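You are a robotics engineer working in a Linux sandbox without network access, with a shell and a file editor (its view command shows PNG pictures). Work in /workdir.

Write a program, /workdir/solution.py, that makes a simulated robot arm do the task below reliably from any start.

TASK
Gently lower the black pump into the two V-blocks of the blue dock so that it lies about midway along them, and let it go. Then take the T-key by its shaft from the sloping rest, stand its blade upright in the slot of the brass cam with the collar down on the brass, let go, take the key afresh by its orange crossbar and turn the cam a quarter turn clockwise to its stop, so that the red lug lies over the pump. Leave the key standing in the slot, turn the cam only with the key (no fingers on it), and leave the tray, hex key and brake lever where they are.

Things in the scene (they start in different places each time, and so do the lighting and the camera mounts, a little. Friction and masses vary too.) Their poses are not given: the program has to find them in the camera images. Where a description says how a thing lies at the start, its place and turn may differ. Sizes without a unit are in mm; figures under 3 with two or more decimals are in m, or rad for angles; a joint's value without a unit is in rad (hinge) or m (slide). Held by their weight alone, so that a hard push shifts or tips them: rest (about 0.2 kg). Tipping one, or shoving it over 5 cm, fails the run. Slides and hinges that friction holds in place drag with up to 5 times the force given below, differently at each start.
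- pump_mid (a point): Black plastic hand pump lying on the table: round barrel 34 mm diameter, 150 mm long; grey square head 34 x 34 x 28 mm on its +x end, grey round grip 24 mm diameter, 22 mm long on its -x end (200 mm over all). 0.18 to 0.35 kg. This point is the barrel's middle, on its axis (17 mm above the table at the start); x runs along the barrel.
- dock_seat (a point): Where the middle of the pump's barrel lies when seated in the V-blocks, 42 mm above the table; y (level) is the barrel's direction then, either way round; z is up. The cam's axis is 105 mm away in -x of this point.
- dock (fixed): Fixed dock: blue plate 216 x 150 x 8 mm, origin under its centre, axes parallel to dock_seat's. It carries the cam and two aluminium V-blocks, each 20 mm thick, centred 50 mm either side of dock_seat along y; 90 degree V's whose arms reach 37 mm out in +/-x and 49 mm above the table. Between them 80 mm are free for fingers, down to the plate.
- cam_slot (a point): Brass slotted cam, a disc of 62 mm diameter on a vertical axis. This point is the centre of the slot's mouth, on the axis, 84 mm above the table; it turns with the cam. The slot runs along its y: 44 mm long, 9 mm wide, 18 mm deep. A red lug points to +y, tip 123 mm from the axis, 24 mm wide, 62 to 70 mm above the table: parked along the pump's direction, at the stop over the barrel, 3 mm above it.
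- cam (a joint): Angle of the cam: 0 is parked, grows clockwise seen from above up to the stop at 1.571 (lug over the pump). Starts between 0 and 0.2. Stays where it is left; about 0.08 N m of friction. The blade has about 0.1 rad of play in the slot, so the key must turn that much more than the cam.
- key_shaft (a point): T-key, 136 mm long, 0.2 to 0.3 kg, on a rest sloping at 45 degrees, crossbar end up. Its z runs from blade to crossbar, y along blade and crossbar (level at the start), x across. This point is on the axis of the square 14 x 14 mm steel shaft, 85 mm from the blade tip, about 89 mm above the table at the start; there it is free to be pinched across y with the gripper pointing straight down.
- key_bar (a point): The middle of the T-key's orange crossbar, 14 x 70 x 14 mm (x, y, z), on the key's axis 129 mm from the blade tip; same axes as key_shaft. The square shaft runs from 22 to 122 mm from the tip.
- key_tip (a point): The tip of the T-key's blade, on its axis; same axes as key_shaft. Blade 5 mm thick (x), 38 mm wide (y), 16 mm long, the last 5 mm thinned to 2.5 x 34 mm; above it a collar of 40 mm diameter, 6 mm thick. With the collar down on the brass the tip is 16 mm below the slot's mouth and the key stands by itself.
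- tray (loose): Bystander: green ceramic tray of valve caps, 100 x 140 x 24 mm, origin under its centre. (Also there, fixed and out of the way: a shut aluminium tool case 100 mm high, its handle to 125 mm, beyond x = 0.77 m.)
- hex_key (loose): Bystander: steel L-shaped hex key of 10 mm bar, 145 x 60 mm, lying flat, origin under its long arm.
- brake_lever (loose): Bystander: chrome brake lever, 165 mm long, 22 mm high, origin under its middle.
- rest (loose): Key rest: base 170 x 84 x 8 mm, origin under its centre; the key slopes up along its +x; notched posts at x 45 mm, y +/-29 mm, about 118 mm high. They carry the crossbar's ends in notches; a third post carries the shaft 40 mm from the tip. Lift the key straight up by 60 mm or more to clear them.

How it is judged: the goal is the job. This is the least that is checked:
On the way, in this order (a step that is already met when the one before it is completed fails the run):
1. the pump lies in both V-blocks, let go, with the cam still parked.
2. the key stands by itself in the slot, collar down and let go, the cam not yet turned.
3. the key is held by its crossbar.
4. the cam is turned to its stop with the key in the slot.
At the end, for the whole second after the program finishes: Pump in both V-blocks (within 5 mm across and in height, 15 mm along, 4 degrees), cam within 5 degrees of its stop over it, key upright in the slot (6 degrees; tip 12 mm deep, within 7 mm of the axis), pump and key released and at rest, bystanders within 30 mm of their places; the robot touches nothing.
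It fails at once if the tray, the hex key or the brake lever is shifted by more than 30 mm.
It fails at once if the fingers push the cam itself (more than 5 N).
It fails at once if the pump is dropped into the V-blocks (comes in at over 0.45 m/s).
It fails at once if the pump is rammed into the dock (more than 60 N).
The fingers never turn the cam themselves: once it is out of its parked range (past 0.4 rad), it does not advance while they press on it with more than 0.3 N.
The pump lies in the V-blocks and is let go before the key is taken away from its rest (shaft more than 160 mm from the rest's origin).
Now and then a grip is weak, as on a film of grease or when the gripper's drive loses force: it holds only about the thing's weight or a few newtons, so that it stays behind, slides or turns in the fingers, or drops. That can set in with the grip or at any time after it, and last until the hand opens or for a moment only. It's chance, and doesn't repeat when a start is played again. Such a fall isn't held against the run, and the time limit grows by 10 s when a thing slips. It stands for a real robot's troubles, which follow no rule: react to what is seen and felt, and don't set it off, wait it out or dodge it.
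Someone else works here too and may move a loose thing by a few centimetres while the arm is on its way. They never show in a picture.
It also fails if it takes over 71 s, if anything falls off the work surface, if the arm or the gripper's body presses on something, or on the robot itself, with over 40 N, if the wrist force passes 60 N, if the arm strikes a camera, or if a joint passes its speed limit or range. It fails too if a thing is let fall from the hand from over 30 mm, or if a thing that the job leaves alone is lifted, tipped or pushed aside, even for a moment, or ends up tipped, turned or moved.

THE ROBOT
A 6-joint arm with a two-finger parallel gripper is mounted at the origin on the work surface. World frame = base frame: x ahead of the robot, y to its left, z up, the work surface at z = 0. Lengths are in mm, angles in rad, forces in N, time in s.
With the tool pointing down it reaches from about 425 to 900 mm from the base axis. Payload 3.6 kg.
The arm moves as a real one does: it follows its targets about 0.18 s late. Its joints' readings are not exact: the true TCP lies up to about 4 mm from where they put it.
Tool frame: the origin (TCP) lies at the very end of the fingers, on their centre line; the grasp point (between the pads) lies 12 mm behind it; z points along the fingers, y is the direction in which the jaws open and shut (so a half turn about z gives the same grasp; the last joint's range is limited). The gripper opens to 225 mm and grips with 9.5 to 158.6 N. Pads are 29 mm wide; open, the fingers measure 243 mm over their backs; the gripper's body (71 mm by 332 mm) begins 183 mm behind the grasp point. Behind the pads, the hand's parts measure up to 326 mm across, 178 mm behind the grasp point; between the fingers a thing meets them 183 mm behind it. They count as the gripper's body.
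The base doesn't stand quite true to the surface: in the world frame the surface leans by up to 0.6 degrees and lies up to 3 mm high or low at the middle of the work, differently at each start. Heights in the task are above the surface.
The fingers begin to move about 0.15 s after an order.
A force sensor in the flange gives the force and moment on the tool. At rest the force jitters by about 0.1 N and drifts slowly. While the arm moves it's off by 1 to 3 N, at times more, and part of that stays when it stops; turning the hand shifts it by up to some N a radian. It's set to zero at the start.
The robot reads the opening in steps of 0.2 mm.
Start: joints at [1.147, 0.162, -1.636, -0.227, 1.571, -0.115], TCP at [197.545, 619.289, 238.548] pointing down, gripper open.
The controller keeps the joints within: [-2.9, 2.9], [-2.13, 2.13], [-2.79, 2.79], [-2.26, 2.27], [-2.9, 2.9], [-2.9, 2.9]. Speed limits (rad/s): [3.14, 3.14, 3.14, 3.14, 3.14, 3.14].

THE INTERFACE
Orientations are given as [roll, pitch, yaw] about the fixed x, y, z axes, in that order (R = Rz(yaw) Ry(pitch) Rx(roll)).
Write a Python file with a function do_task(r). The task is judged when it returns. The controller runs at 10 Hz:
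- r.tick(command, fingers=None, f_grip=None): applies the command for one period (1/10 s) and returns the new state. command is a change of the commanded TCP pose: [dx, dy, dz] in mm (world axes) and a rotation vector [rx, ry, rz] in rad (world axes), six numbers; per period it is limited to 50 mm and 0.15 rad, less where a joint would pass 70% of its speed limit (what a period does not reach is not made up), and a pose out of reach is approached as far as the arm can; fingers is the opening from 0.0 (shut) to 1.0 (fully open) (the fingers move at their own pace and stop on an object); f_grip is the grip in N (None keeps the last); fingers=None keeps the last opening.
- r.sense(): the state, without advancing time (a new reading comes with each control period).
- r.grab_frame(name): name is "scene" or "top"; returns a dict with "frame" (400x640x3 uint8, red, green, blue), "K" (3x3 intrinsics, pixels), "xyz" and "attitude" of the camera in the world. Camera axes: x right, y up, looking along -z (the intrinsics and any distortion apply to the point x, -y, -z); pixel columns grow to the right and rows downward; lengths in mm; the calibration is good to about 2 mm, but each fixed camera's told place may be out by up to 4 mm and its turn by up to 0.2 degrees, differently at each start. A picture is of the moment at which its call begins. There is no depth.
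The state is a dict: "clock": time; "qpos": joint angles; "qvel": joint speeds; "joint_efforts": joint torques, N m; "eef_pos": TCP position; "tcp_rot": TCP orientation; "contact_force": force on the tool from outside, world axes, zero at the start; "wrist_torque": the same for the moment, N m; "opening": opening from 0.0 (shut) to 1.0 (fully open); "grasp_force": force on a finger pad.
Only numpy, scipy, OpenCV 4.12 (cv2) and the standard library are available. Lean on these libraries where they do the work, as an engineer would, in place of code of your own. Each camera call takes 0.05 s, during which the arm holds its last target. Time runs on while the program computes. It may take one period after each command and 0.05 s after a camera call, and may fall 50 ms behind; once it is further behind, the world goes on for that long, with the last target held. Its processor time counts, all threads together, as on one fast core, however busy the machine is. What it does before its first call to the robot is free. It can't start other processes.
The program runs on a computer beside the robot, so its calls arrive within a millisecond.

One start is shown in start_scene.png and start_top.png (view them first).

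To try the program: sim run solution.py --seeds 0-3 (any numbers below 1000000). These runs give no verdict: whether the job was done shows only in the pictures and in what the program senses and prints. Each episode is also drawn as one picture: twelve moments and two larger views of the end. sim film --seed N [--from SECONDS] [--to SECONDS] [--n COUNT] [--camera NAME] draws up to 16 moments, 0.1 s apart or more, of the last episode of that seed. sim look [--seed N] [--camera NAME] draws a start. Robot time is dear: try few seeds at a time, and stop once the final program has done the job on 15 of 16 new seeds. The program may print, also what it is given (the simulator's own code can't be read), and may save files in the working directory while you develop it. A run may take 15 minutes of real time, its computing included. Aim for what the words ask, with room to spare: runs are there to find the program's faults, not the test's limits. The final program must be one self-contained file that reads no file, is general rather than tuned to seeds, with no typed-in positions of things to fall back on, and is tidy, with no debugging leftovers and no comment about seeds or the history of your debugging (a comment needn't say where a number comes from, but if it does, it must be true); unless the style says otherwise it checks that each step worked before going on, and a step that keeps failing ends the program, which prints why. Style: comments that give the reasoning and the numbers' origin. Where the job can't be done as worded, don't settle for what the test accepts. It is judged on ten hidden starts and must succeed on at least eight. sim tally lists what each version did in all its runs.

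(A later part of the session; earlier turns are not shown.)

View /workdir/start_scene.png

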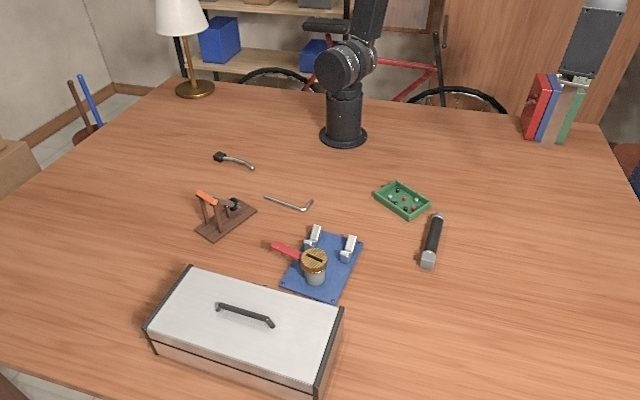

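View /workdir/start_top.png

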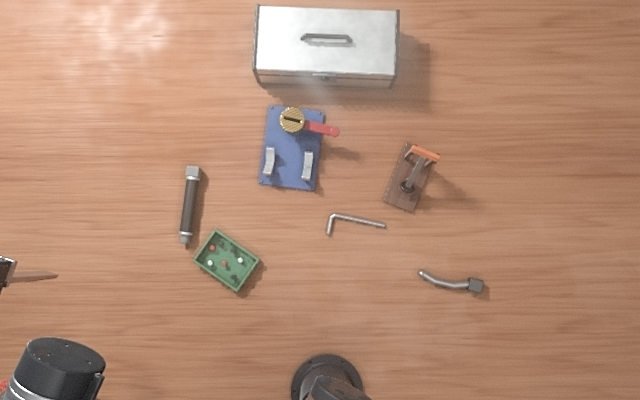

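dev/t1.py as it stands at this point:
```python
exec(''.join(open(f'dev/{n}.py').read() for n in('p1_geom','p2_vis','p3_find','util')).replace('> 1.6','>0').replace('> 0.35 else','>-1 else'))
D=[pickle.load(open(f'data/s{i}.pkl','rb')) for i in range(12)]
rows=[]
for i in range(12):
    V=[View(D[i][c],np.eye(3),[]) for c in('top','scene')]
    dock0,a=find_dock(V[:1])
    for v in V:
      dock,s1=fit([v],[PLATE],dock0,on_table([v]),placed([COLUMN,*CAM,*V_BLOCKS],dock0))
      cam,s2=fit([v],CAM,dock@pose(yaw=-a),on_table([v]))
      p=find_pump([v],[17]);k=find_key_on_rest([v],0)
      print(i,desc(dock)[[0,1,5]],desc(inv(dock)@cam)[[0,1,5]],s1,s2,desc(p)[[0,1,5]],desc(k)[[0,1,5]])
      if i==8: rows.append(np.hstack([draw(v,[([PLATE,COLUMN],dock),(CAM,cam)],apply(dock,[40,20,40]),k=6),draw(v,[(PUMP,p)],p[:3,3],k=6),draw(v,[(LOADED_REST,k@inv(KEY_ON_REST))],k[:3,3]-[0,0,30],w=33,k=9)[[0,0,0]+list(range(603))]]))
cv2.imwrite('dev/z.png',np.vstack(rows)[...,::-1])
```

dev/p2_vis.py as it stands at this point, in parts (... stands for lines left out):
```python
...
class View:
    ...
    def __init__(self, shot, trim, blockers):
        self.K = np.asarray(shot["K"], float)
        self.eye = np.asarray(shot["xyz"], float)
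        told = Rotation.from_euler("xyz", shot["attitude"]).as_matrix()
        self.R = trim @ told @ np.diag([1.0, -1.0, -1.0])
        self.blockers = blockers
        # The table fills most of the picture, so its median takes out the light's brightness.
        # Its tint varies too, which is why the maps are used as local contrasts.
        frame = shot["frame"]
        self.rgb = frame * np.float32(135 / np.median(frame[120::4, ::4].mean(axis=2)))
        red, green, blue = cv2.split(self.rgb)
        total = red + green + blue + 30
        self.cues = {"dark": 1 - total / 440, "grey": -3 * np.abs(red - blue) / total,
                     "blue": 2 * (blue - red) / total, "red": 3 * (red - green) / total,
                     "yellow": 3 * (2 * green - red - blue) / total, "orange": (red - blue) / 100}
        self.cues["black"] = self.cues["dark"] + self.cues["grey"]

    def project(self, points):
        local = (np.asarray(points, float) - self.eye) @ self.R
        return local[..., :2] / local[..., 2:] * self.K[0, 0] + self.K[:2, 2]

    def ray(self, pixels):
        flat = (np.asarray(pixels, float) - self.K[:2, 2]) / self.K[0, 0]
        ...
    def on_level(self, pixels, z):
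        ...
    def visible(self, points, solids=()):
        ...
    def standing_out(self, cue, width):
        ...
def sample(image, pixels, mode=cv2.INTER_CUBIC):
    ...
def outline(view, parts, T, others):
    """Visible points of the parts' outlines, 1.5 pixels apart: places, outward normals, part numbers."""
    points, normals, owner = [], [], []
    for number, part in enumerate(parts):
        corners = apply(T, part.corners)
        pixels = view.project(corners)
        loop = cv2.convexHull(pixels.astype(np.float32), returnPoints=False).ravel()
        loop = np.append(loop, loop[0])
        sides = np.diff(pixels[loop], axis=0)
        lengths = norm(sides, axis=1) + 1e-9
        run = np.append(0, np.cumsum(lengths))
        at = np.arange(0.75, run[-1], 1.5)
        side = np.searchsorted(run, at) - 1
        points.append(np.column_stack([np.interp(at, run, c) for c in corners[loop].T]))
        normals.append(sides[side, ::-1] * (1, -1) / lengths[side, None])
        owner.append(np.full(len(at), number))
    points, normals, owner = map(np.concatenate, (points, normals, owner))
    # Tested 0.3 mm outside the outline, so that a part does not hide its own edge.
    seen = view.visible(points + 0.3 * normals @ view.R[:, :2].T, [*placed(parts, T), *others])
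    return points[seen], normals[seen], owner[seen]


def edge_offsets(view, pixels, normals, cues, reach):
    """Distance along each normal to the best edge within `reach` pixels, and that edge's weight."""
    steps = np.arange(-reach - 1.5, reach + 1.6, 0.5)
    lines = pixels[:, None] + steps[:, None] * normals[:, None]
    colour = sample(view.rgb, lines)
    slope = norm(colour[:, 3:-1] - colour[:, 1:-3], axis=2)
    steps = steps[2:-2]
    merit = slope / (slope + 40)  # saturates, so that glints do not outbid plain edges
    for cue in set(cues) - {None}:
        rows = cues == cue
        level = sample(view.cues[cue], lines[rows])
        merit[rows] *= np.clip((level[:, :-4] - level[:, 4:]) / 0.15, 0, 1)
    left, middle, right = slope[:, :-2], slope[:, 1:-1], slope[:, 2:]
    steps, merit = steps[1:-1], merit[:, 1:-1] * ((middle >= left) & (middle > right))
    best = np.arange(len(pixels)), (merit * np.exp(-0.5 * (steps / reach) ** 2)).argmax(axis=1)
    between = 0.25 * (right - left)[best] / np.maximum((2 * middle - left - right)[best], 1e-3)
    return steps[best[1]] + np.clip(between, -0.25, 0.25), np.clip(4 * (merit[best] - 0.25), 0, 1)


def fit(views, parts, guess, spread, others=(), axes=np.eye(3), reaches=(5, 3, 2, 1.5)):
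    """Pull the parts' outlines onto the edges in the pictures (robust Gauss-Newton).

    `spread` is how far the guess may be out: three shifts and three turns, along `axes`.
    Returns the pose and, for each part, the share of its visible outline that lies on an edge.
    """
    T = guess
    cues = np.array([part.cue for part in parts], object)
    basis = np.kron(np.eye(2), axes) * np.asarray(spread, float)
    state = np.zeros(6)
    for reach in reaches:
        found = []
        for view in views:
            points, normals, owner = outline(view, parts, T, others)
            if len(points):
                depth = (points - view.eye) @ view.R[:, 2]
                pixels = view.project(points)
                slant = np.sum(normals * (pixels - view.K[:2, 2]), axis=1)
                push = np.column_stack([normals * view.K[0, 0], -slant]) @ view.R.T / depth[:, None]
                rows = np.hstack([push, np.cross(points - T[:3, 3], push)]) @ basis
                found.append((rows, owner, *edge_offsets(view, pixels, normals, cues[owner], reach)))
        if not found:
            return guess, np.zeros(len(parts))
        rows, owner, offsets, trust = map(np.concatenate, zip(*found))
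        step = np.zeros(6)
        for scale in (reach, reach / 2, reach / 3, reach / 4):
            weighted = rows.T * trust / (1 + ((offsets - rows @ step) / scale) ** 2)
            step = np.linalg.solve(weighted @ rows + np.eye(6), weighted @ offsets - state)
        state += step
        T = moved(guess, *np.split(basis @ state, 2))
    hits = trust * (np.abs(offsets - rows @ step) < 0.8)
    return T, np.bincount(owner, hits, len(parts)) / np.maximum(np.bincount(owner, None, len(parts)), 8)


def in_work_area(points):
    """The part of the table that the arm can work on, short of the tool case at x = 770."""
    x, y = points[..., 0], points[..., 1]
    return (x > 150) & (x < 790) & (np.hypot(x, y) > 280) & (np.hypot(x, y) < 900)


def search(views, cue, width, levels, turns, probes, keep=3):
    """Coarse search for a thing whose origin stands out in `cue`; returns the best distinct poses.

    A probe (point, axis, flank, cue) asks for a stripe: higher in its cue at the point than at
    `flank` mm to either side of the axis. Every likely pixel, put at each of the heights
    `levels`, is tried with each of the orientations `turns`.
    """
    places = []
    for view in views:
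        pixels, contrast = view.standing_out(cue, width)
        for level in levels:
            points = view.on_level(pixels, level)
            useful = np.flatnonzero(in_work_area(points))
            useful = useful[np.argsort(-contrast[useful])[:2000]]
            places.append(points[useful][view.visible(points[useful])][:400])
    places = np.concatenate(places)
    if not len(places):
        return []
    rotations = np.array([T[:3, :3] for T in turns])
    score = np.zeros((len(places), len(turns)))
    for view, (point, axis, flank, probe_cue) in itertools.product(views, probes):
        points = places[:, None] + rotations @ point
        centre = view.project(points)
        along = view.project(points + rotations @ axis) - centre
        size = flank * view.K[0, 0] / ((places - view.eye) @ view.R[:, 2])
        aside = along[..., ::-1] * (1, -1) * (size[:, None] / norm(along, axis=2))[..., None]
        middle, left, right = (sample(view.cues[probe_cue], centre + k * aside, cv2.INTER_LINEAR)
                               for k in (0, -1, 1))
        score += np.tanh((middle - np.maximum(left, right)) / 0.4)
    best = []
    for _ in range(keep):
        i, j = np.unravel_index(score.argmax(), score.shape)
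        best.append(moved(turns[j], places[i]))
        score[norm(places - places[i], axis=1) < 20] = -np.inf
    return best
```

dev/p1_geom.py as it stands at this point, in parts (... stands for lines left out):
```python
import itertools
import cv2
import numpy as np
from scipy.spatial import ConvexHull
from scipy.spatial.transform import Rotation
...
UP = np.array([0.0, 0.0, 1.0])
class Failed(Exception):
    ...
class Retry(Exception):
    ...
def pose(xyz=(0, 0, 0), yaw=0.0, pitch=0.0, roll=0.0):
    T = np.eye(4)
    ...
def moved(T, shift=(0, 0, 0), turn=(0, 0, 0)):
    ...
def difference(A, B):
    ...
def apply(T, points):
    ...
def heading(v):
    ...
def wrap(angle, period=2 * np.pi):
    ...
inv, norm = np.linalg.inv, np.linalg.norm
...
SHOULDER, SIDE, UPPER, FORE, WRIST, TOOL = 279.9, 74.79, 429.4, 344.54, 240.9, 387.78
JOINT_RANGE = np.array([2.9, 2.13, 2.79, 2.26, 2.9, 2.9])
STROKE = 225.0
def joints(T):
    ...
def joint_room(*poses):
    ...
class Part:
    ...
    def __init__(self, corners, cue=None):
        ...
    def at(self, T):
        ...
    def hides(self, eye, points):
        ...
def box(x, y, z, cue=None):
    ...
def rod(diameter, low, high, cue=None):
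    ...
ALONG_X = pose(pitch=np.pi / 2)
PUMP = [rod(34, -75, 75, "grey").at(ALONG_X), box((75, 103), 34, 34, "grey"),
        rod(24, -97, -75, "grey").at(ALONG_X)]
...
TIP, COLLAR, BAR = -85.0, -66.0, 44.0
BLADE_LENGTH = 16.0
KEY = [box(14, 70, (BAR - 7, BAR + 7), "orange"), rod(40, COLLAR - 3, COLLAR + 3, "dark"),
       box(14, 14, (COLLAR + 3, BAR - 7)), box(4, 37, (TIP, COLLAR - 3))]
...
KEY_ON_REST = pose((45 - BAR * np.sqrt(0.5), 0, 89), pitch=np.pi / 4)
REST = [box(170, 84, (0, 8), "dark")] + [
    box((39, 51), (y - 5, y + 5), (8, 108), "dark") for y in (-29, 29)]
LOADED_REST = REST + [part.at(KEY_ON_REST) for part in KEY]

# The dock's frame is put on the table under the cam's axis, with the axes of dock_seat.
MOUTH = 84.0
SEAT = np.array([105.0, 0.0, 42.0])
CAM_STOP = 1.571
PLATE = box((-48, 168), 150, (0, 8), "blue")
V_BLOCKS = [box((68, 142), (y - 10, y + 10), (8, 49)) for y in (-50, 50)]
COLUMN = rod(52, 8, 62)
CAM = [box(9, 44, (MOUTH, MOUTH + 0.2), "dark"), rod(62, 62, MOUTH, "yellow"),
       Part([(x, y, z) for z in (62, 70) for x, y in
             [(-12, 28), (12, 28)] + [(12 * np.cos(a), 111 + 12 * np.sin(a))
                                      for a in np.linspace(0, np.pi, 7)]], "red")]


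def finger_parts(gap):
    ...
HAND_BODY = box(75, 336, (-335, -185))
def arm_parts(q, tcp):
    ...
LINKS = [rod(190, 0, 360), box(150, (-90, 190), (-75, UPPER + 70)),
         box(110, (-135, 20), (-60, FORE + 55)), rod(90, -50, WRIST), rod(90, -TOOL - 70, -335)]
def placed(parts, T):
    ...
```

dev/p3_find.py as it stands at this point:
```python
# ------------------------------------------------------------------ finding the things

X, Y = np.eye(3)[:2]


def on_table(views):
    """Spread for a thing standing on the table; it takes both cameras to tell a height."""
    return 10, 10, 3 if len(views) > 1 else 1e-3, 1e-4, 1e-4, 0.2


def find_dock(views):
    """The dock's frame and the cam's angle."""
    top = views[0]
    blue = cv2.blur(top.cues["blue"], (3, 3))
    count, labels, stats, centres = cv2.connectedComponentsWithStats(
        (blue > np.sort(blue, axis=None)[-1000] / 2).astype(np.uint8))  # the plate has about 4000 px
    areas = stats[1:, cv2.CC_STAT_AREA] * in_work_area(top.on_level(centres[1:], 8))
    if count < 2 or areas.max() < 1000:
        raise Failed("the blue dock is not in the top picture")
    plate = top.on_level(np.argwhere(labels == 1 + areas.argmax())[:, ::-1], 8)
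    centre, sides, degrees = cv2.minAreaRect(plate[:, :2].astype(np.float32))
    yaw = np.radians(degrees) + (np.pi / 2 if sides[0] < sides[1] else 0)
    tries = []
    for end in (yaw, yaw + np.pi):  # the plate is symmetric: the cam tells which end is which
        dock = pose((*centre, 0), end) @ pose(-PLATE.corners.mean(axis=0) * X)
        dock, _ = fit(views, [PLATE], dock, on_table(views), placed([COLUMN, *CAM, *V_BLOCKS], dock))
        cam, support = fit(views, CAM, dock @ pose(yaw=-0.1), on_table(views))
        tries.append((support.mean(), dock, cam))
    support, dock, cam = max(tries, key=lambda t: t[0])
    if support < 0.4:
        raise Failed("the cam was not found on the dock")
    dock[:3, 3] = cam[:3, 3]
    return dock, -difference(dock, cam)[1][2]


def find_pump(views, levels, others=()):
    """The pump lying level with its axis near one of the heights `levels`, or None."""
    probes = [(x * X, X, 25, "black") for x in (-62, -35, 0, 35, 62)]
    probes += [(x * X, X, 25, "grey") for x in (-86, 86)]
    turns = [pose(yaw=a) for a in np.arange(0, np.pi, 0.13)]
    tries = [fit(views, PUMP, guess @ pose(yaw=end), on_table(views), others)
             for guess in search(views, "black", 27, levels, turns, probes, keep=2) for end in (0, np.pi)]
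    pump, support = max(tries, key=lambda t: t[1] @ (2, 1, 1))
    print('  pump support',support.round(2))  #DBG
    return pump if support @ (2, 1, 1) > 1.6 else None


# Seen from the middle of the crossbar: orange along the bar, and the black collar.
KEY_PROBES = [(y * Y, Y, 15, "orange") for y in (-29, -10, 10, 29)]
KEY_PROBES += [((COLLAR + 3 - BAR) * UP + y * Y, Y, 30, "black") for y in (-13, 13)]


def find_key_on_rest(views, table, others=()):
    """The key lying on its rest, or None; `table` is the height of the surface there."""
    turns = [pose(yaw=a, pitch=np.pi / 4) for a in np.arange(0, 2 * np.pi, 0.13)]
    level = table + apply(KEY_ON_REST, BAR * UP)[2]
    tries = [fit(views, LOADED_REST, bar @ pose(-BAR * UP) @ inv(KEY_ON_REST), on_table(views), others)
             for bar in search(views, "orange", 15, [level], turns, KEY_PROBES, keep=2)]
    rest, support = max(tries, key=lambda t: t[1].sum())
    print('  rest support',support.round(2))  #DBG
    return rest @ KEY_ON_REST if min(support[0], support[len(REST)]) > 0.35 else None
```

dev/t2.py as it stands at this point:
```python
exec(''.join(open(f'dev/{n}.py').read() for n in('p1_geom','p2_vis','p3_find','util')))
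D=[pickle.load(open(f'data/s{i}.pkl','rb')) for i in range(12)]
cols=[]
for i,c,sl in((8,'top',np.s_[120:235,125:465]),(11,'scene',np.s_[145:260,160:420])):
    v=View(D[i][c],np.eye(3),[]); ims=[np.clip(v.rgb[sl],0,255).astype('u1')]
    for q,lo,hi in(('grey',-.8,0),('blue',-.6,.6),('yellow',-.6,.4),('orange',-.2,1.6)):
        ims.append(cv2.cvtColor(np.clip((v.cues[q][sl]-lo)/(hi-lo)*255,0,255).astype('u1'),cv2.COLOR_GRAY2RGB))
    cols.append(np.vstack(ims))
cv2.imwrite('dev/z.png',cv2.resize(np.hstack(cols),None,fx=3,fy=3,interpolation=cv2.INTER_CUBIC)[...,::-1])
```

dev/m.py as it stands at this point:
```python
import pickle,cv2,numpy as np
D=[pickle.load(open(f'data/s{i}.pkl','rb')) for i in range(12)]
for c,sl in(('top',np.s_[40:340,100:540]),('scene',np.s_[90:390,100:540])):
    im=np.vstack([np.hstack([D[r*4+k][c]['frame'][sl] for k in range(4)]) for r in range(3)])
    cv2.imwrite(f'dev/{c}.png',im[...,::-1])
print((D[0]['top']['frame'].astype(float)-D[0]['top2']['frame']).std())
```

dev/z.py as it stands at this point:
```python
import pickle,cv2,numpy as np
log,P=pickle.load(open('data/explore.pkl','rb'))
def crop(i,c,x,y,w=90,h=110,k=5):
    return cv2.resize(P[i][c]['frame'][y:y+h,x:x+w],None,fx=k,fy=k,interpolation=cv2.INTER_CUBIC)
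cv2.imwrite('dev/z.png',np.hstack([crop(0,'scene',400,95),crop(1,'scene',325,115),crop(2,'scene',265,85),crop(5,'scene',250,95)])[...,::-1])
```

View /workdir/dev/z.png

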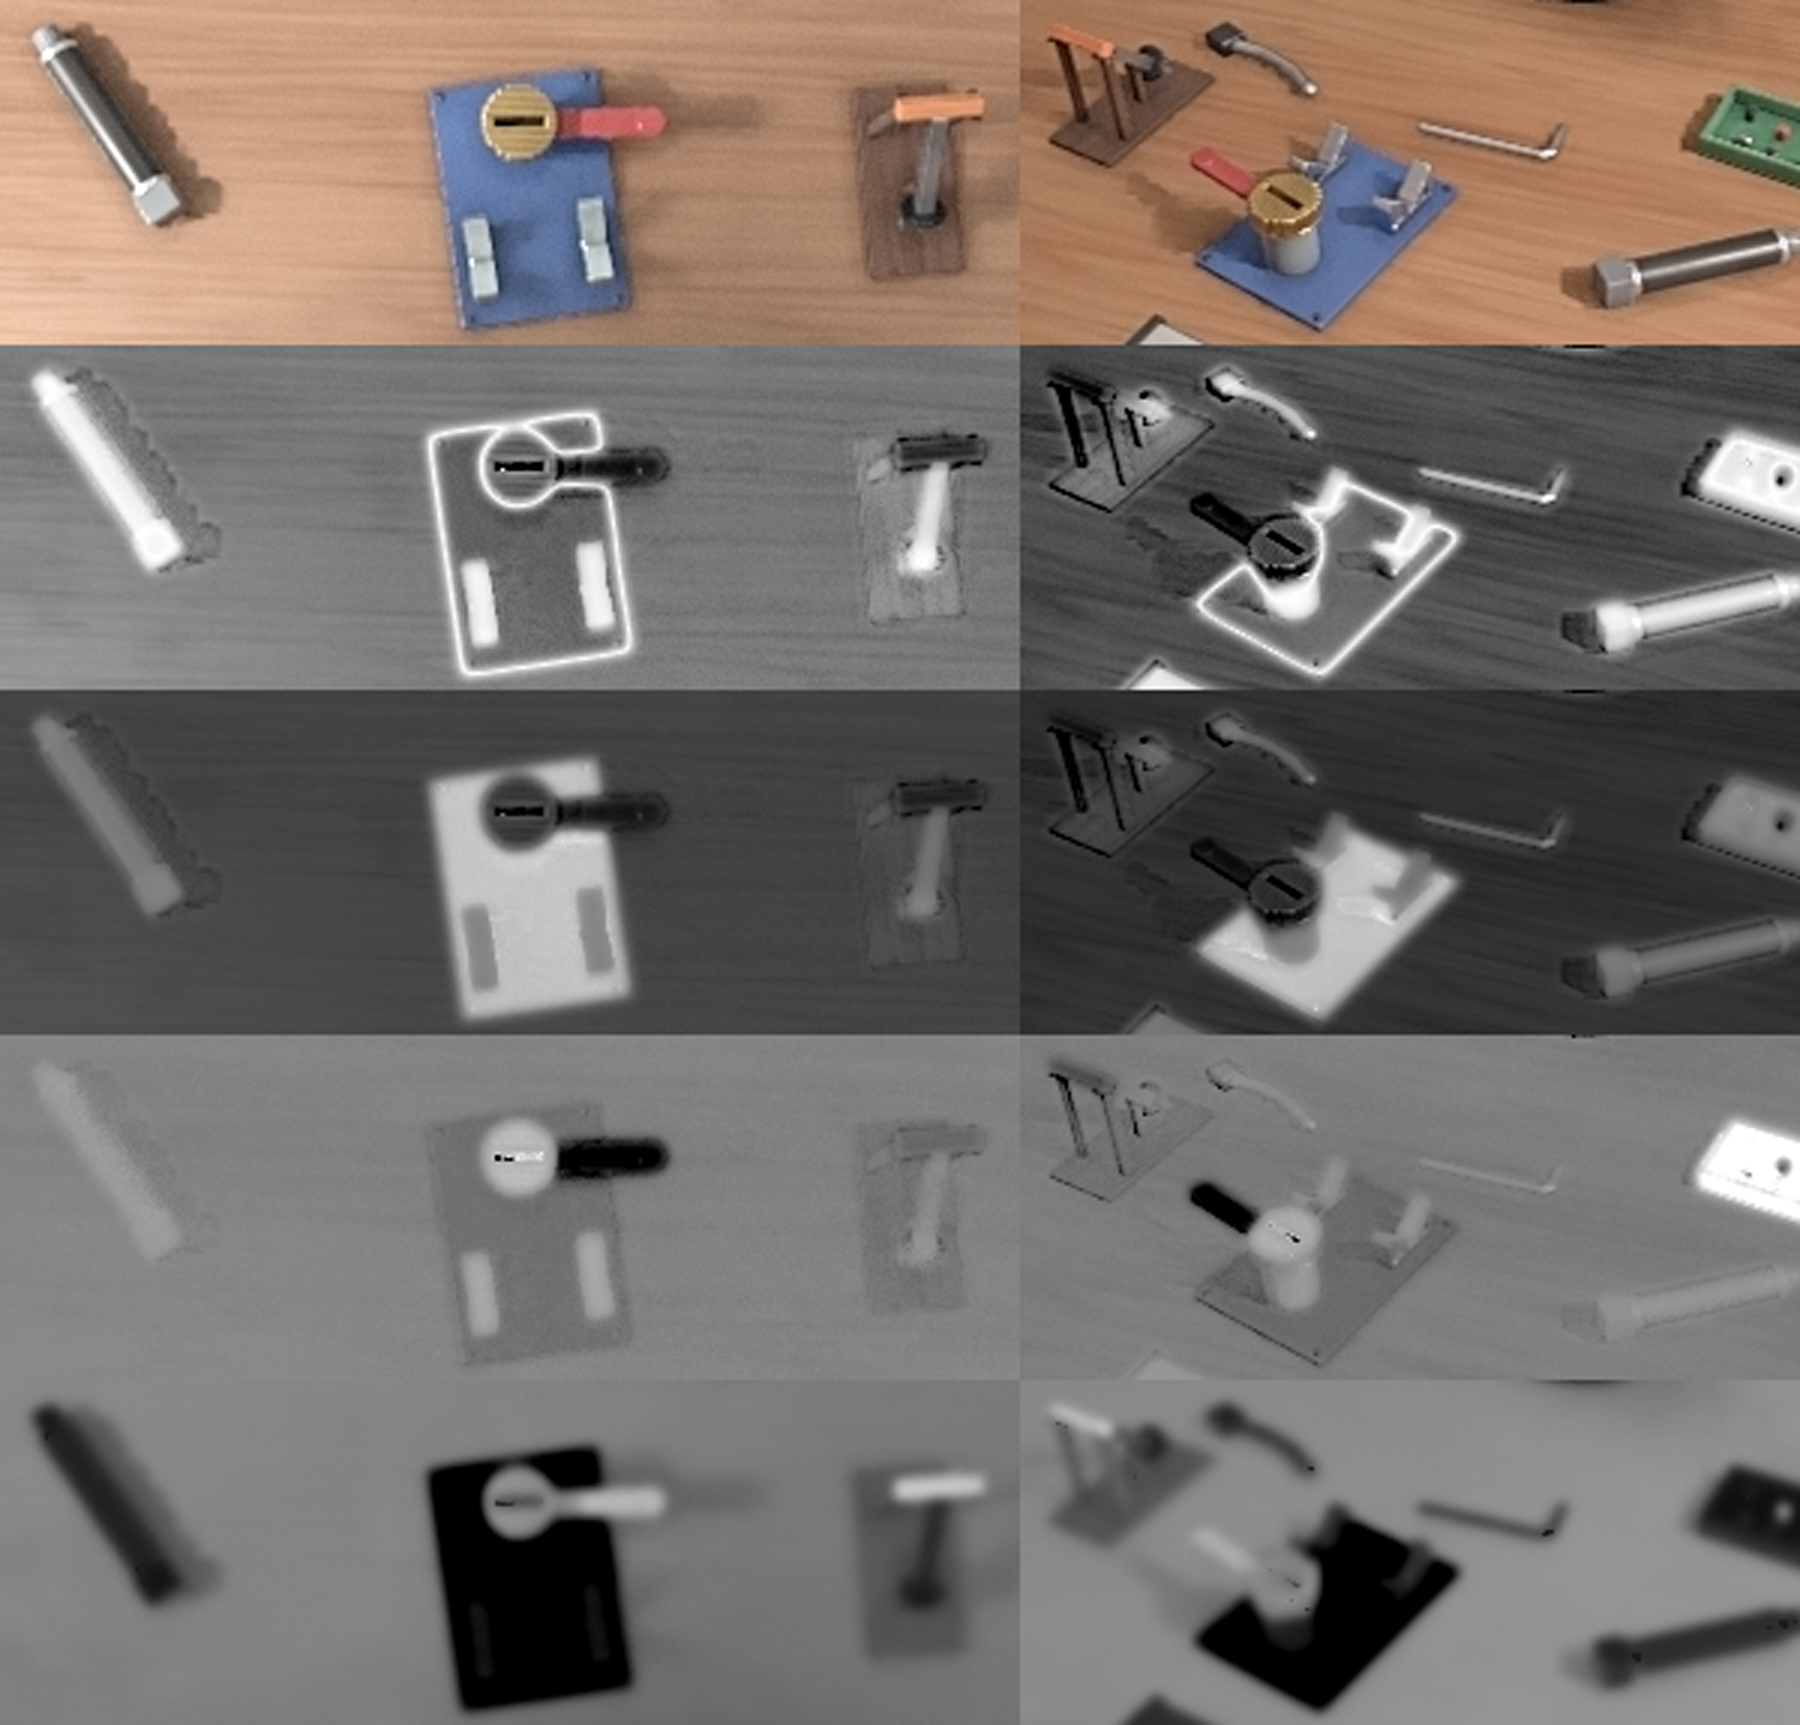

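```bash
cd /workdir; python3 - <<'E'
s=open('dev/p2_vis.py').read()
a=s.index("        total = red + green + blue + 30"); b=s.index("    def project")
s=s[:a]+'''        # The cameras blur colour by about 1.5 pixels but keep brightness sharp. Divided by a
        # brightness that is blurred alike, the colour maps lose the shadows and keep clean edges.
        sharp = red + green + blue
        total = cv2.GaussianBlur(sharp, (0, 0), 1.5) + 15
        self.cues = {"dark": 1 - sharp / 400, "grey": -3 * np.abs(red - blue) / total,
                     "blue": 3 * (blue - red) / total, "red": 3 * (red - green) / total,
                     "yellow": 6 * (2 * green - red - blue) / total, "orange": (red - blue) / 100}
        self.cues["black"] = self.cues["dark"] / 2 + self.cues["grey"]

'''+s[b:]
a=s.index("    steps = np.arange(-reach - 1.5"); b=s.index("    left, middle, right")
s=s[:a]+'''    steps = np.arange(-reach - 1, reach + 1.1, 0.5)
    lines = pixels[:, None] + steps[:, None] * normals[:, None]
    slope = np.zeros((len(pixels), len(steps) - 2))
    for cue in set(cues):
        level = sample(view.cues[cue or "dark"], lines[cues == cue])
        fall = level[:, :-2] - level[:, 2:]
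        slope[cues == cue] = np.maximum(fall, 0) if cue else np.abs(fall)  # metal: bright or dark
    merit = slope / (slope + 0.05)  # saturates, so that glints do not outbid plain edges
'''+s[b:]
s=s.replace("steps, merit = steps[1:-1],","steps, merit = steps[2:-2],").replace("[best], 1e-3)","[best], 1e-6)")
s=s.replace('''    # Tested 0.3 mm outside the outline, so that a part does not hide its own edge.
    seen = view.visible(points + 0.3 * normals @ view.R[:, :2].T, [*placed(parts, T), *others])''','''    # Tested a little outside and in front of the outline, so that a part does not hide its own edge.
    nudged = points + 0.3 * normals @ view.R[:, :2].T + 0.001 * (view.eye - points)
    seen = view.visible(nudged, [*placed(parts, T), *others])''')
open('dev/p2_vis.py','w').write(s)
s=open('dev/p1_geom.py').read()
s=s.replace("box((-48, 168)","box((-53, 163)")
open('dev/p1_geom.py','w').write(s)
s=open('dev/p3_find.py').read()
s=s.replace('''    probes = [(x * X, X, 25, "black") for x in (-62, -35, 0, 35, 62)]
    probes += [(x * X, X, 25, "grey") for x in (-86, 86)]''','''    probes = [(x * X, X, 28, "black") for x in (-60, -20, 20, 60)]
    probes += [(x * X, X, 28, "grey") for x in (-93, -40, 40, 93)]''').replace('search(views, "black", 27','search(views, "grey", 27')
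s=s.replace('Y, 15, "orange"','Y, 17, "orange"')
open('dev/p3_find.py','w').write(s)
E
OMP_NUM_THREADS=1 python3 dev/t1.py
```

View /workdir/dev/z.png

```text
  pump support [0.43 0.43 0.71]
  rest support [0.62 0.46 0.04 0.55 0.4  0.45 0.63]
0 [643.   33.6 163.2] [-0.7 -0.9 -5.7] [0.94] [0.96 0.94 0.87] [ 546.3 -257.8   96.5] [557.2 407.3  -0.8]
  pump support [0.51 0.33 0.62]
  rest support [0.27 0.32 0.3  0.33 0.5  0.52 0.46]
0 [628.8  31.4 163.8] [-1.   0.8 -6.9] [0.93] [0.96 0.58 0.79] [ 525.8 -266.7   97.3] [630.1  92.6  66.7]
  pump support [0.59 0.89 0.82]
  rest support [0.61 0.5  0.62 0.71 0.83 0.62 0.77]
1 [ 700.8  -17.3 -164.3] [-1.4  1.2 -4.3] [0.97] [0.93 0.79 0.91] [ 629.1 -264.3  -79.2] [644.8 194.8 -32.8]
  pump support [0.26 0.84 0.65]
  rest support [0.75 0.57 0.38 0.96 0.48 0.7  0.32]
1 [ 693.1  -27.  -164.8] [-7.5  1.7  2.1] [0.59] [0.36 0.54 0.48] [ 635.6 -268.4  -79.9] [653.8 190.6 -31.9]
  pump support [0.24 0.73 1.  ]
  rest support [0.83 0.6  0.   0.62 0.84 0.88 0.36]
2 [634.9  12.9 165.9] [ 0.6 -0.4 -7.5] [0.92] [0.79 0.87 0.77] [ 670.4 -264.2  105.3] [563.7 226.3 -39.8]
  pump support [0.3  0.58 0.38]
  rest support [0.67 0.55 0.67 0.77 0.36 0.79 0.46]
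2 [627.2  17.  166.7] [-3.1  0.4 -8.5] [0.73] [0.88 0.6  0.67] [ 670.8 -256.8  106.2] [559.7 231.6 -40.5]
  pump support [0.3  0.49 0.47]
  rest support [0.72 0.56 0.   0.69 0.64 0.89 0.65]
3 [ 567.   -11.2 -177.1] [ 0.7  0.8 -7.4] [0.99] [0.82 0.9  0.72] [ 607.9 -265.3   72.4] [565.5 261.5 -27. ]
  pump support [0.34 0.68 0.08]
  rest support [0.42 0.62 0.2  0.68 0.29 0.76 0.2 ]
3 [ 564.8   -8.7 -176.8] [-3.9 -0.6 -8.3] [0.78] [0.96 0.63 0.67] [ 613.4 -263.5   73.9] [570.5 268.4 -36.7]
  pump support [0.32 0.67 0.34]
  rest support [0.89 0.52 0.7  0.76 0.74 0.82 0.66]
4 [657.9 -47.5 165.4] [ 0.3 -0.  -9.9] [0.89] [1.   0.85 0.85] [ 619.2 -236.4 -105.1] [535.5 410.3  17.3]
  pump support [0.5  0.26 0.92]
  rest support [0.74 0.49 0.58 0.96 0.78 0.76 0.12]
4 [652.3 -46.5 166.1] [ -3.4  -1.2 -11.4] [0.79] [0.92 0.56 0.84] [ 604.5 -248.2   75.7] [530.  412.3  18.8]
  pump support [0.41 0.64 0.37]
  rest support [0.94 0.25 0.17 0.86 0.67 0.79 0.87]
5 [663.4 -39.3 172.5] [ 0.6 -0.3 -6.2] [0.93] [0.96 0.8  0.87] [ 521.1  396.7 -104.7] [ 492.9 -231.1  -11.2]
  pump support [0.11 0.7  0.9 ]
  rest support [0.99 0.7  0.45 0.95 0.62 0.96 0.5 ]
5 [663.5 -40.6 173.2] [-2.3  0.7 -5.1] [0.83] [0.96 0.77 0.89] [ 511.3  391.8 -103. ] [ 497.4 -232.3  -10.3]
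  pump support [0.78 0.91 0.19]
  rest support [0.65 0.56 0.28 0.66 0.88 0.65 0.79]
6 [540.7 -84.2 175.8] [-1.1  0.2 -2.6] [1.] [0.96 0.91 1.  ] [ 536.   378.  -129.2] [ 559.2 -305.1  -11.8]
  pump support [0.6  0.29 0.7 ]
  rest support [0.49 0.34 0.31 0.31 0.4  0.57 0.25]
6 [539.2 -83.2 176.6] [-3.6 -1.7 -3. ] [0.81] [0.96 0.51 0.7 ] [ 527.7  373.5 -130. ] [554.1 -24.8  88.7]
  pump support [0.67 0.97 0.94]
  rest support [0.95 0.33 0.22 0.86 0.88 0.85 0.8 ]
7 [652.5 118.6 170.4] [-0.1 -0.1 -8.4] [0.94] [1.   0.87 0.92] [ 545.7 -199.4   46.3] [527.8 334.8   8.4]
  pump support [0.59 0.71 0.3 ]
  rest support [0.25 0.71 0.56 0.61 0.33 0.65 0.24]
7 [646.4 121.1 170.7] [-1.5  0.5 -9.3] [0.88] [1.   0.55 0.82] [ 537.9 -198.9   45.9] [ 579.7  354.2 -161.6]
  pump support [0.85 0.78 0.5 ]
  rest support [0.64 0.62 0.34 0.86 0.8  0.85 0.78]
8 [ 589.3   44.5 -170.2] [-0.1  0.5 -6.7] [0.97] [0.96 0.88 0.74] [ 594.9  410.5 -143.4] [ 574.1 -300.     6.3]
  pump support [0.65 0.64 0.58]
  rest support [0.37 0.5  0.64 0.92 0.36 0.53 0.41]
8 [ 590.5   45.6 -170. ] [-4.4 -1.3 -7.6] [0.81] [1.   0.5  0.92] [ 596.4  409.5 -144. ] [ 637.7 -291.6 -175.4]
  pump support [0.2  0.61 1.  ]
  rest support [0.77 0.   0.07 0.76 0.84 0.84 0.5 ]
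9 [ 694.7   11.9 -170.6] [ 0.5 -1.  -8.3] [0.86] [0.98 0.84 0.92] [601.1 184.4 120.1] [ 515.9 -202.4   25. ]
  pump support [0.15 0.75 0.74]
  rest support [0.26 0.33 0.27 0.34 0.29 0.82 0.38]
9 [ 687.7   13.8 -170.5] [-2.7  0.  -8. ] [0.82] [1.   0.56 0.87] [595.8 186.  122.1] [703.3 -23.6  -2. ]
  pump support [0.49 0.88 0.89]
  rest support [0.69 0.78 0.69 0.9  0.7  0.84 0.6 ]
10 [640.9 -10.  167.7] [-0.8 -0.8 -8.1] [0.95] [0.96 0.87 0.94] [ 548.7 -330.4   16.2] [503.  391.   41.6]
  pump support [0.73 0.77 0.44]
  rest support [0.43 0.57 0.19 0.58 0.17 0.44 0.61]
10 [640.7  -5.6 168.1] [-2.5 -0.5 -9.1] [0.91] [0.96 0.63 0.82] [ 547.5 -328.9   17.4] [511.5 384.2  45.6]
  pump support [0.71 0.76 0.58]
  rest support [0.64 0.38 0.14 0.86 0.72 0.94 0.67]
11 [ 577.6 -132.   163.9] [ 0.6 -0.5 -5.1] [0.93] [0.96 0.79 0.79] [479.1 229.9 -55.5] [ 434.8 -388.4  -10. ]
  pump support [0.51 0.56 0.  ]
  rest support [0.4  0.06 0.21 0.04 0.26 0.54 0.36]
11 [ 578.8 -133.1  164.4] [-2.9 -2.1 -6.9] [0.81] [1.   0.62 0.84] [477.4 231.1 -55.6] [556.8  -5.6 165.8]
```

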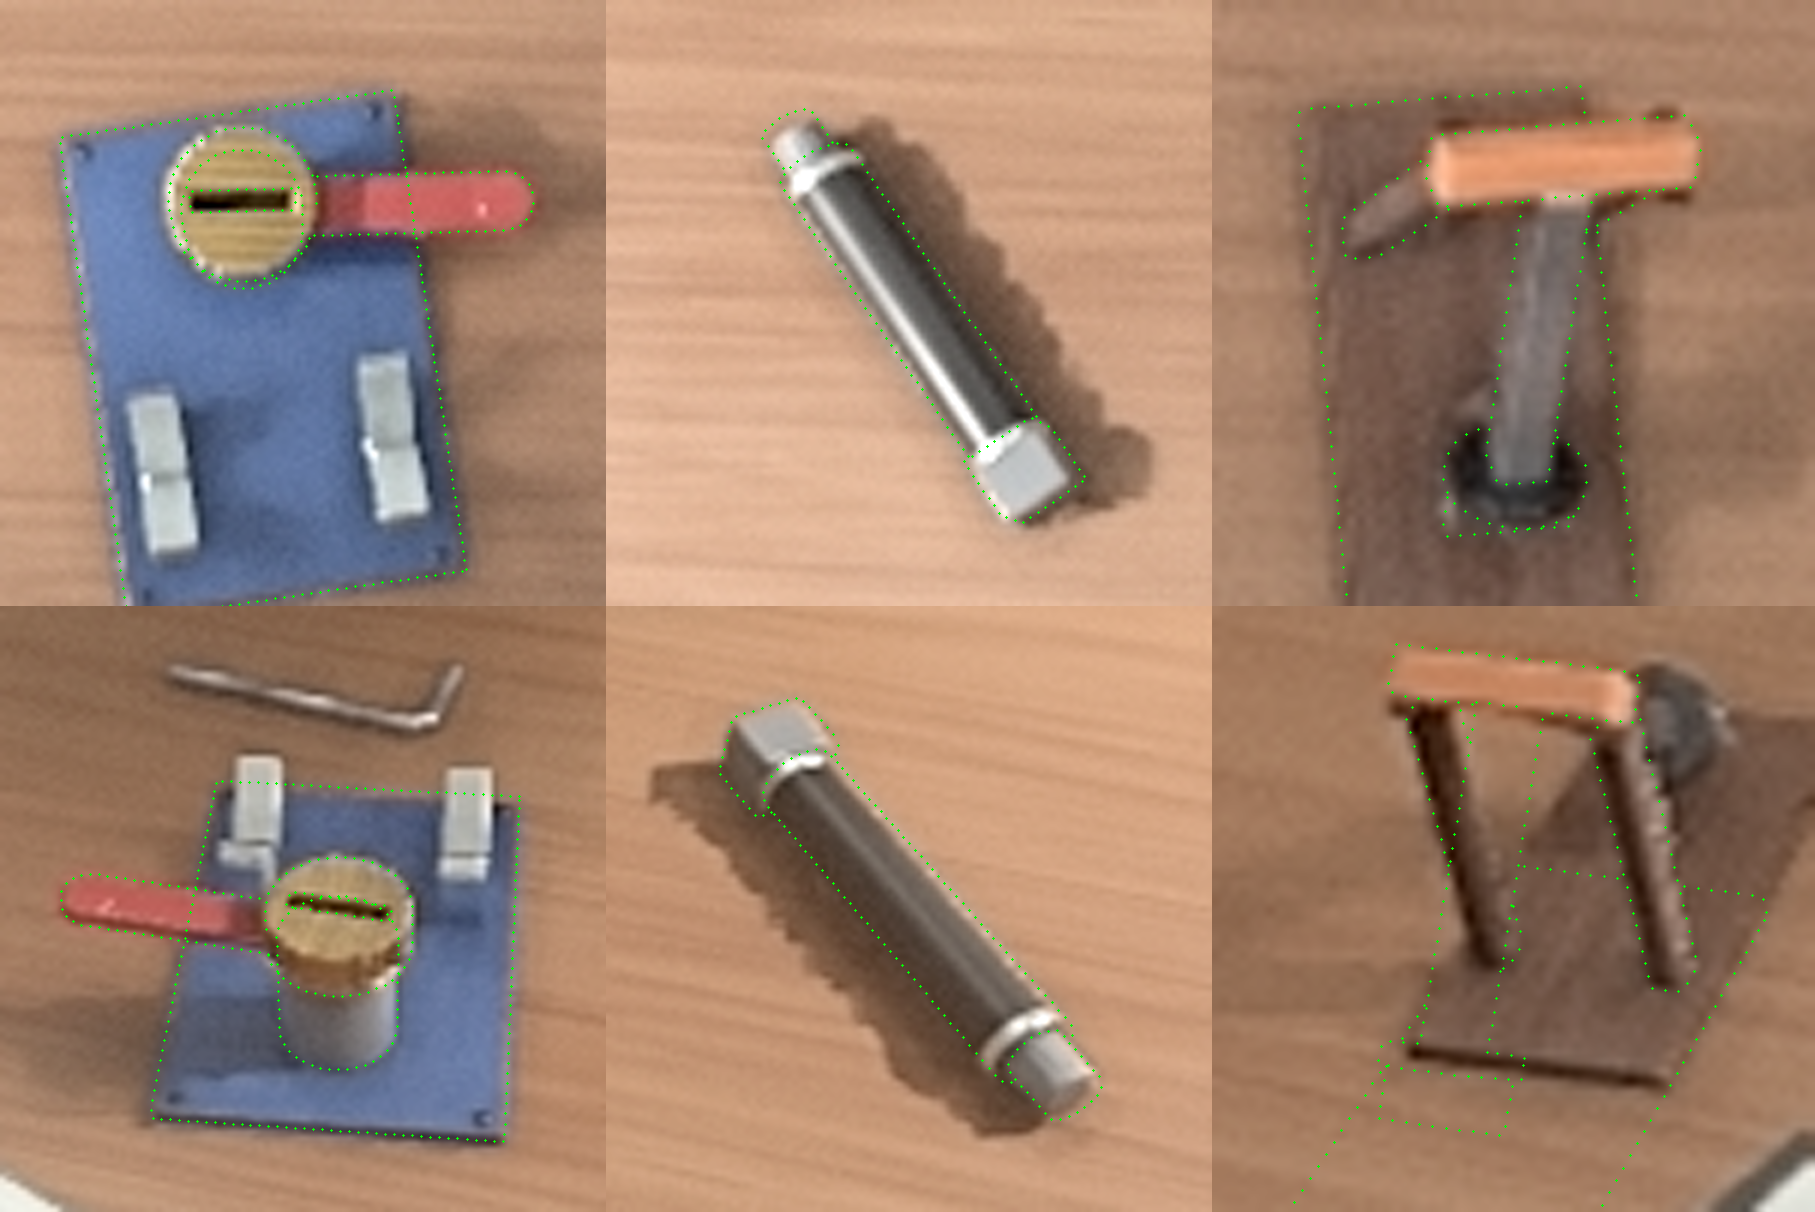

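```bash
cd /workdir; python3 - <<'E'
s=open('dev/p2_vis.py').read()
s=s.replace("    state = np.zeros(6)\n","    unit = np.eye(6 + len(parts))\n    state = np.zeros(len(unit))\n")
s=s.replace("        step = np.zeros(6)\n","""        # Blur makes a part look a little fatter or thinner all round: one more unknown for each.
        rows = np.hstack([rows, 0.3 * np.eye(len(parts))[owner]])
        offsets -= rows[:, 6:] @ state[6:]
        step = np.zeros(len(unit))
""").replace("rows + np.eye(6),","rows + unit,").replace("basis @ state,","basis @ state[:6],")
s=s.replace("probes, keep=3):","probes, near=None, keep=2):").replace('''            useful = np.flatnonzero(in_work_area(points))
''','''            useful = np.flatnonzero(in_work_area(points) if near is None
                                    else norm((points - near)[:, :2], axis=1) < 90)
''').replace("is tried with each of the orientations `turns`.","is tried with each of the orientations `turns`; `near` limits this to 90 mm round\n    a point, which covers a thing moved by a few centimetres.")
open('dev/p2_vis.py','w').write(s)
s=open('dev/p1_geom.py').read()
s=s.replace('rod(62, 62, MOUTH','rod(62, 66, MOUTH')
open('dev/p1_geom.py','w').write(s)
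E
cat > dev/t2.py <<'E'
exec(''.join(open(f'dev/{n}.py').read() for n in('p1_geom','p2_vis','p3_find','util')))
D=[pickle.load(open(f'data/s{i}.pkl','rb')) for i in range(12)]
A=[]
for i in range(12):
    V=[View(D[i][c],np.eye(3),[]) for c in('top','scene')]
    dock0,a=find_dock(V[:1]);r=[]
    for v in V:
      allp=[PLATE]+[p.at(pose(yaw=-a)) for p in CAM]
      d,s=fit([v],allp,dock0,(10,10,1e-3,1e-4,1e-4,1e-2),placed([COLUMN,*V_BLOCKS],dock0),reaches=(7,4,2,1.5))
      for j in range(4):
        e,_=fit([v],[allp[j]],d,(10,10,1e-3,1e-4,1e-4,1e-4),placed([COLUMN,*V_BLOCKS]+allp,d),reaches=(2,2))
        r+=list(desc(inv(d)@e)[:2])
    A.append(r);print(np.array(r),s)
print(np.mean(A,0),np.std(A,0),sep='\n')
log,P=pickle.load(open('data/explore.pkl','rb'))
ims=[]
for i,c in [(k,'scene') for k in range(7)]+[(2,'top'),(3,'top'),(4,'top')]:
    s=P[i]['state'];T=pose(s['eef_pos'],*s['tcp_rot'][::-1]);v=View(P[i][c],np.eye(3),arm_parts(s['qpos'],T));F=finger_parts(s['opening']*225)
    G,sup=fit([v],F,T,(6,6,1e-3,1e-4,1e-4,1e-4),axes=v.R)
    print(i,c,v.project(G[:3,3])-v.project(T[:3,3]),sup)
    ims.append(draw(v,[(F+[HAND_BODY],G)],apply(T,[0,0,-70]),w=42,k=6))
cv2.imwrite('dev/z.png',np.vstack([np.hstack([ims[k] for k in (0,1,2,3)]),np.hstack([ims[k] for k in(4,5,7,8)])])[...,::-1])
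E
python3 dev/t2.py
```

View /workdir/dev/z.png

```text
[ 0.1  0.  -0.   0.4 -0.4  0.  -0.1 -1.5  0.2 -0.  -1.1  0.   0.9  0.7  0.2 -0.8] [0.97 1.   0.62 0.93]
[ 0.5 -0.1 -0.2  0.3 -1.9  0.6 -0.4  0.4 -0.9  0.1 -2.5  0.1  0.5  1.2  0.4 -2.4] [0.66 0.61 0.54 0.98]
[ 0.7  0.   0.5  0.  -0.2 -0.1  0.4 -0.9  0.2  0.1 -1.1 -0.1  1.2  1.2 -0.2 -2.1] [0.91 0.96 0.66 0.93]
[-0.1 -0.   0.7 -0.6  0.3  1.2  0.5 -0.9 -4.8  0.4 -0.8 -0.4 -0.9  0.5 -0.5 -1.8] [0.87 1.   0.52 0.98]
[-0.1  0.1  0.  -0.6 -0.4  0.1  0.  -0.5 -1.8  0.4 -1.8 -1.4  0.1  0.1 -0.1 -0.5] [0.9  0.8  0.61 0.94]
[-0.4 -0.   0.2  0.2  0.5  0.6  0.4 -1.2 -1.8  0.2 -0.2  0.1  0.5  1.2 -1.8 -0. ] [0.97 1.   0.77 0.8 ]
[ 0.3 -0.  -0.2 -0.1 -0.7  0.8 -0.4 -0.2  0.9  0.  -1.2 -0.8  0.9 -0.3 -0.5  0.4] [0.91 0.92 0.48 0.95]
[-0.2  0.1  0.4  0.4 -0.1  0.3 -0.1 -1.1  0.4 -0.  -1.   0.2  2.1  1.4  0.7  1.2] [0.98 1.   0.5  0.94]
[ 0.  -0.1 -0.2 -0.3  0.3  0.3 -0.  -0.4 -2.9  0.1 -1.7 -0.6  1.  -0.7 -0.3 -0.5] [0.94 0.92 0.55 0.96]
[-0.1  0.2 -0.3 -0.1  0.  -0.2  0.1 -1.4 -2.   0.2 -1.   0.3  0.1  0.5 -1.2 -1.1] [0.95 1.   0.62 0.9 ]
[ 0.5  0.1  0.   0.4 -0.7 -0.3 -0.6 -1.8 -0.3  0.3 -1.2 -0.7 -0.7 -0.6 -0.6 -1.5] [0.96 0.96 0.61 0.86]
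[-0.3  0.1  0.1 -0.6  0.3 -0.2  0.2 -1.2  0.1  0.2 -1.2 -1.2  0.4 -0.3 -0.1 -0.7] [0.91 1.   0.62 0.96]
[ 0.07  0.03  0.08 -0.05 -0.25  0.26  0.   -0.89 -1.06  0.17 -1.23 -0.38  0.51  0.41 -0.33 -0.82]
[0.33 0.08 0.3  0.38 0.63 0.44 0.33 0.59 1.59 0.14 0.54 0.54 0.78 0.73 0.65 1.  ]
0 scene [-0.24  1.18] [0.6  0.69]
1 scene [-0.53  3.34] [0.74 0.77]
2 scene [-0.8 -0.3] [0.76 0.91]
3 scene [-0.07 -0.02] [0.8  0.93]
4 scene [0.5 0.3] [0.81 0.91]
5 scene [-0.72  0.98] [0.62 0.83]
6 scene [0.28 0.36] [0.93 0.97]
2 top [ 0.38 -1.88] [0.8  0.43]
3 top [0.91 0.11] [0.84 0.49]
4 top [ 0.58 -2.56] [0.88 0.69]
```

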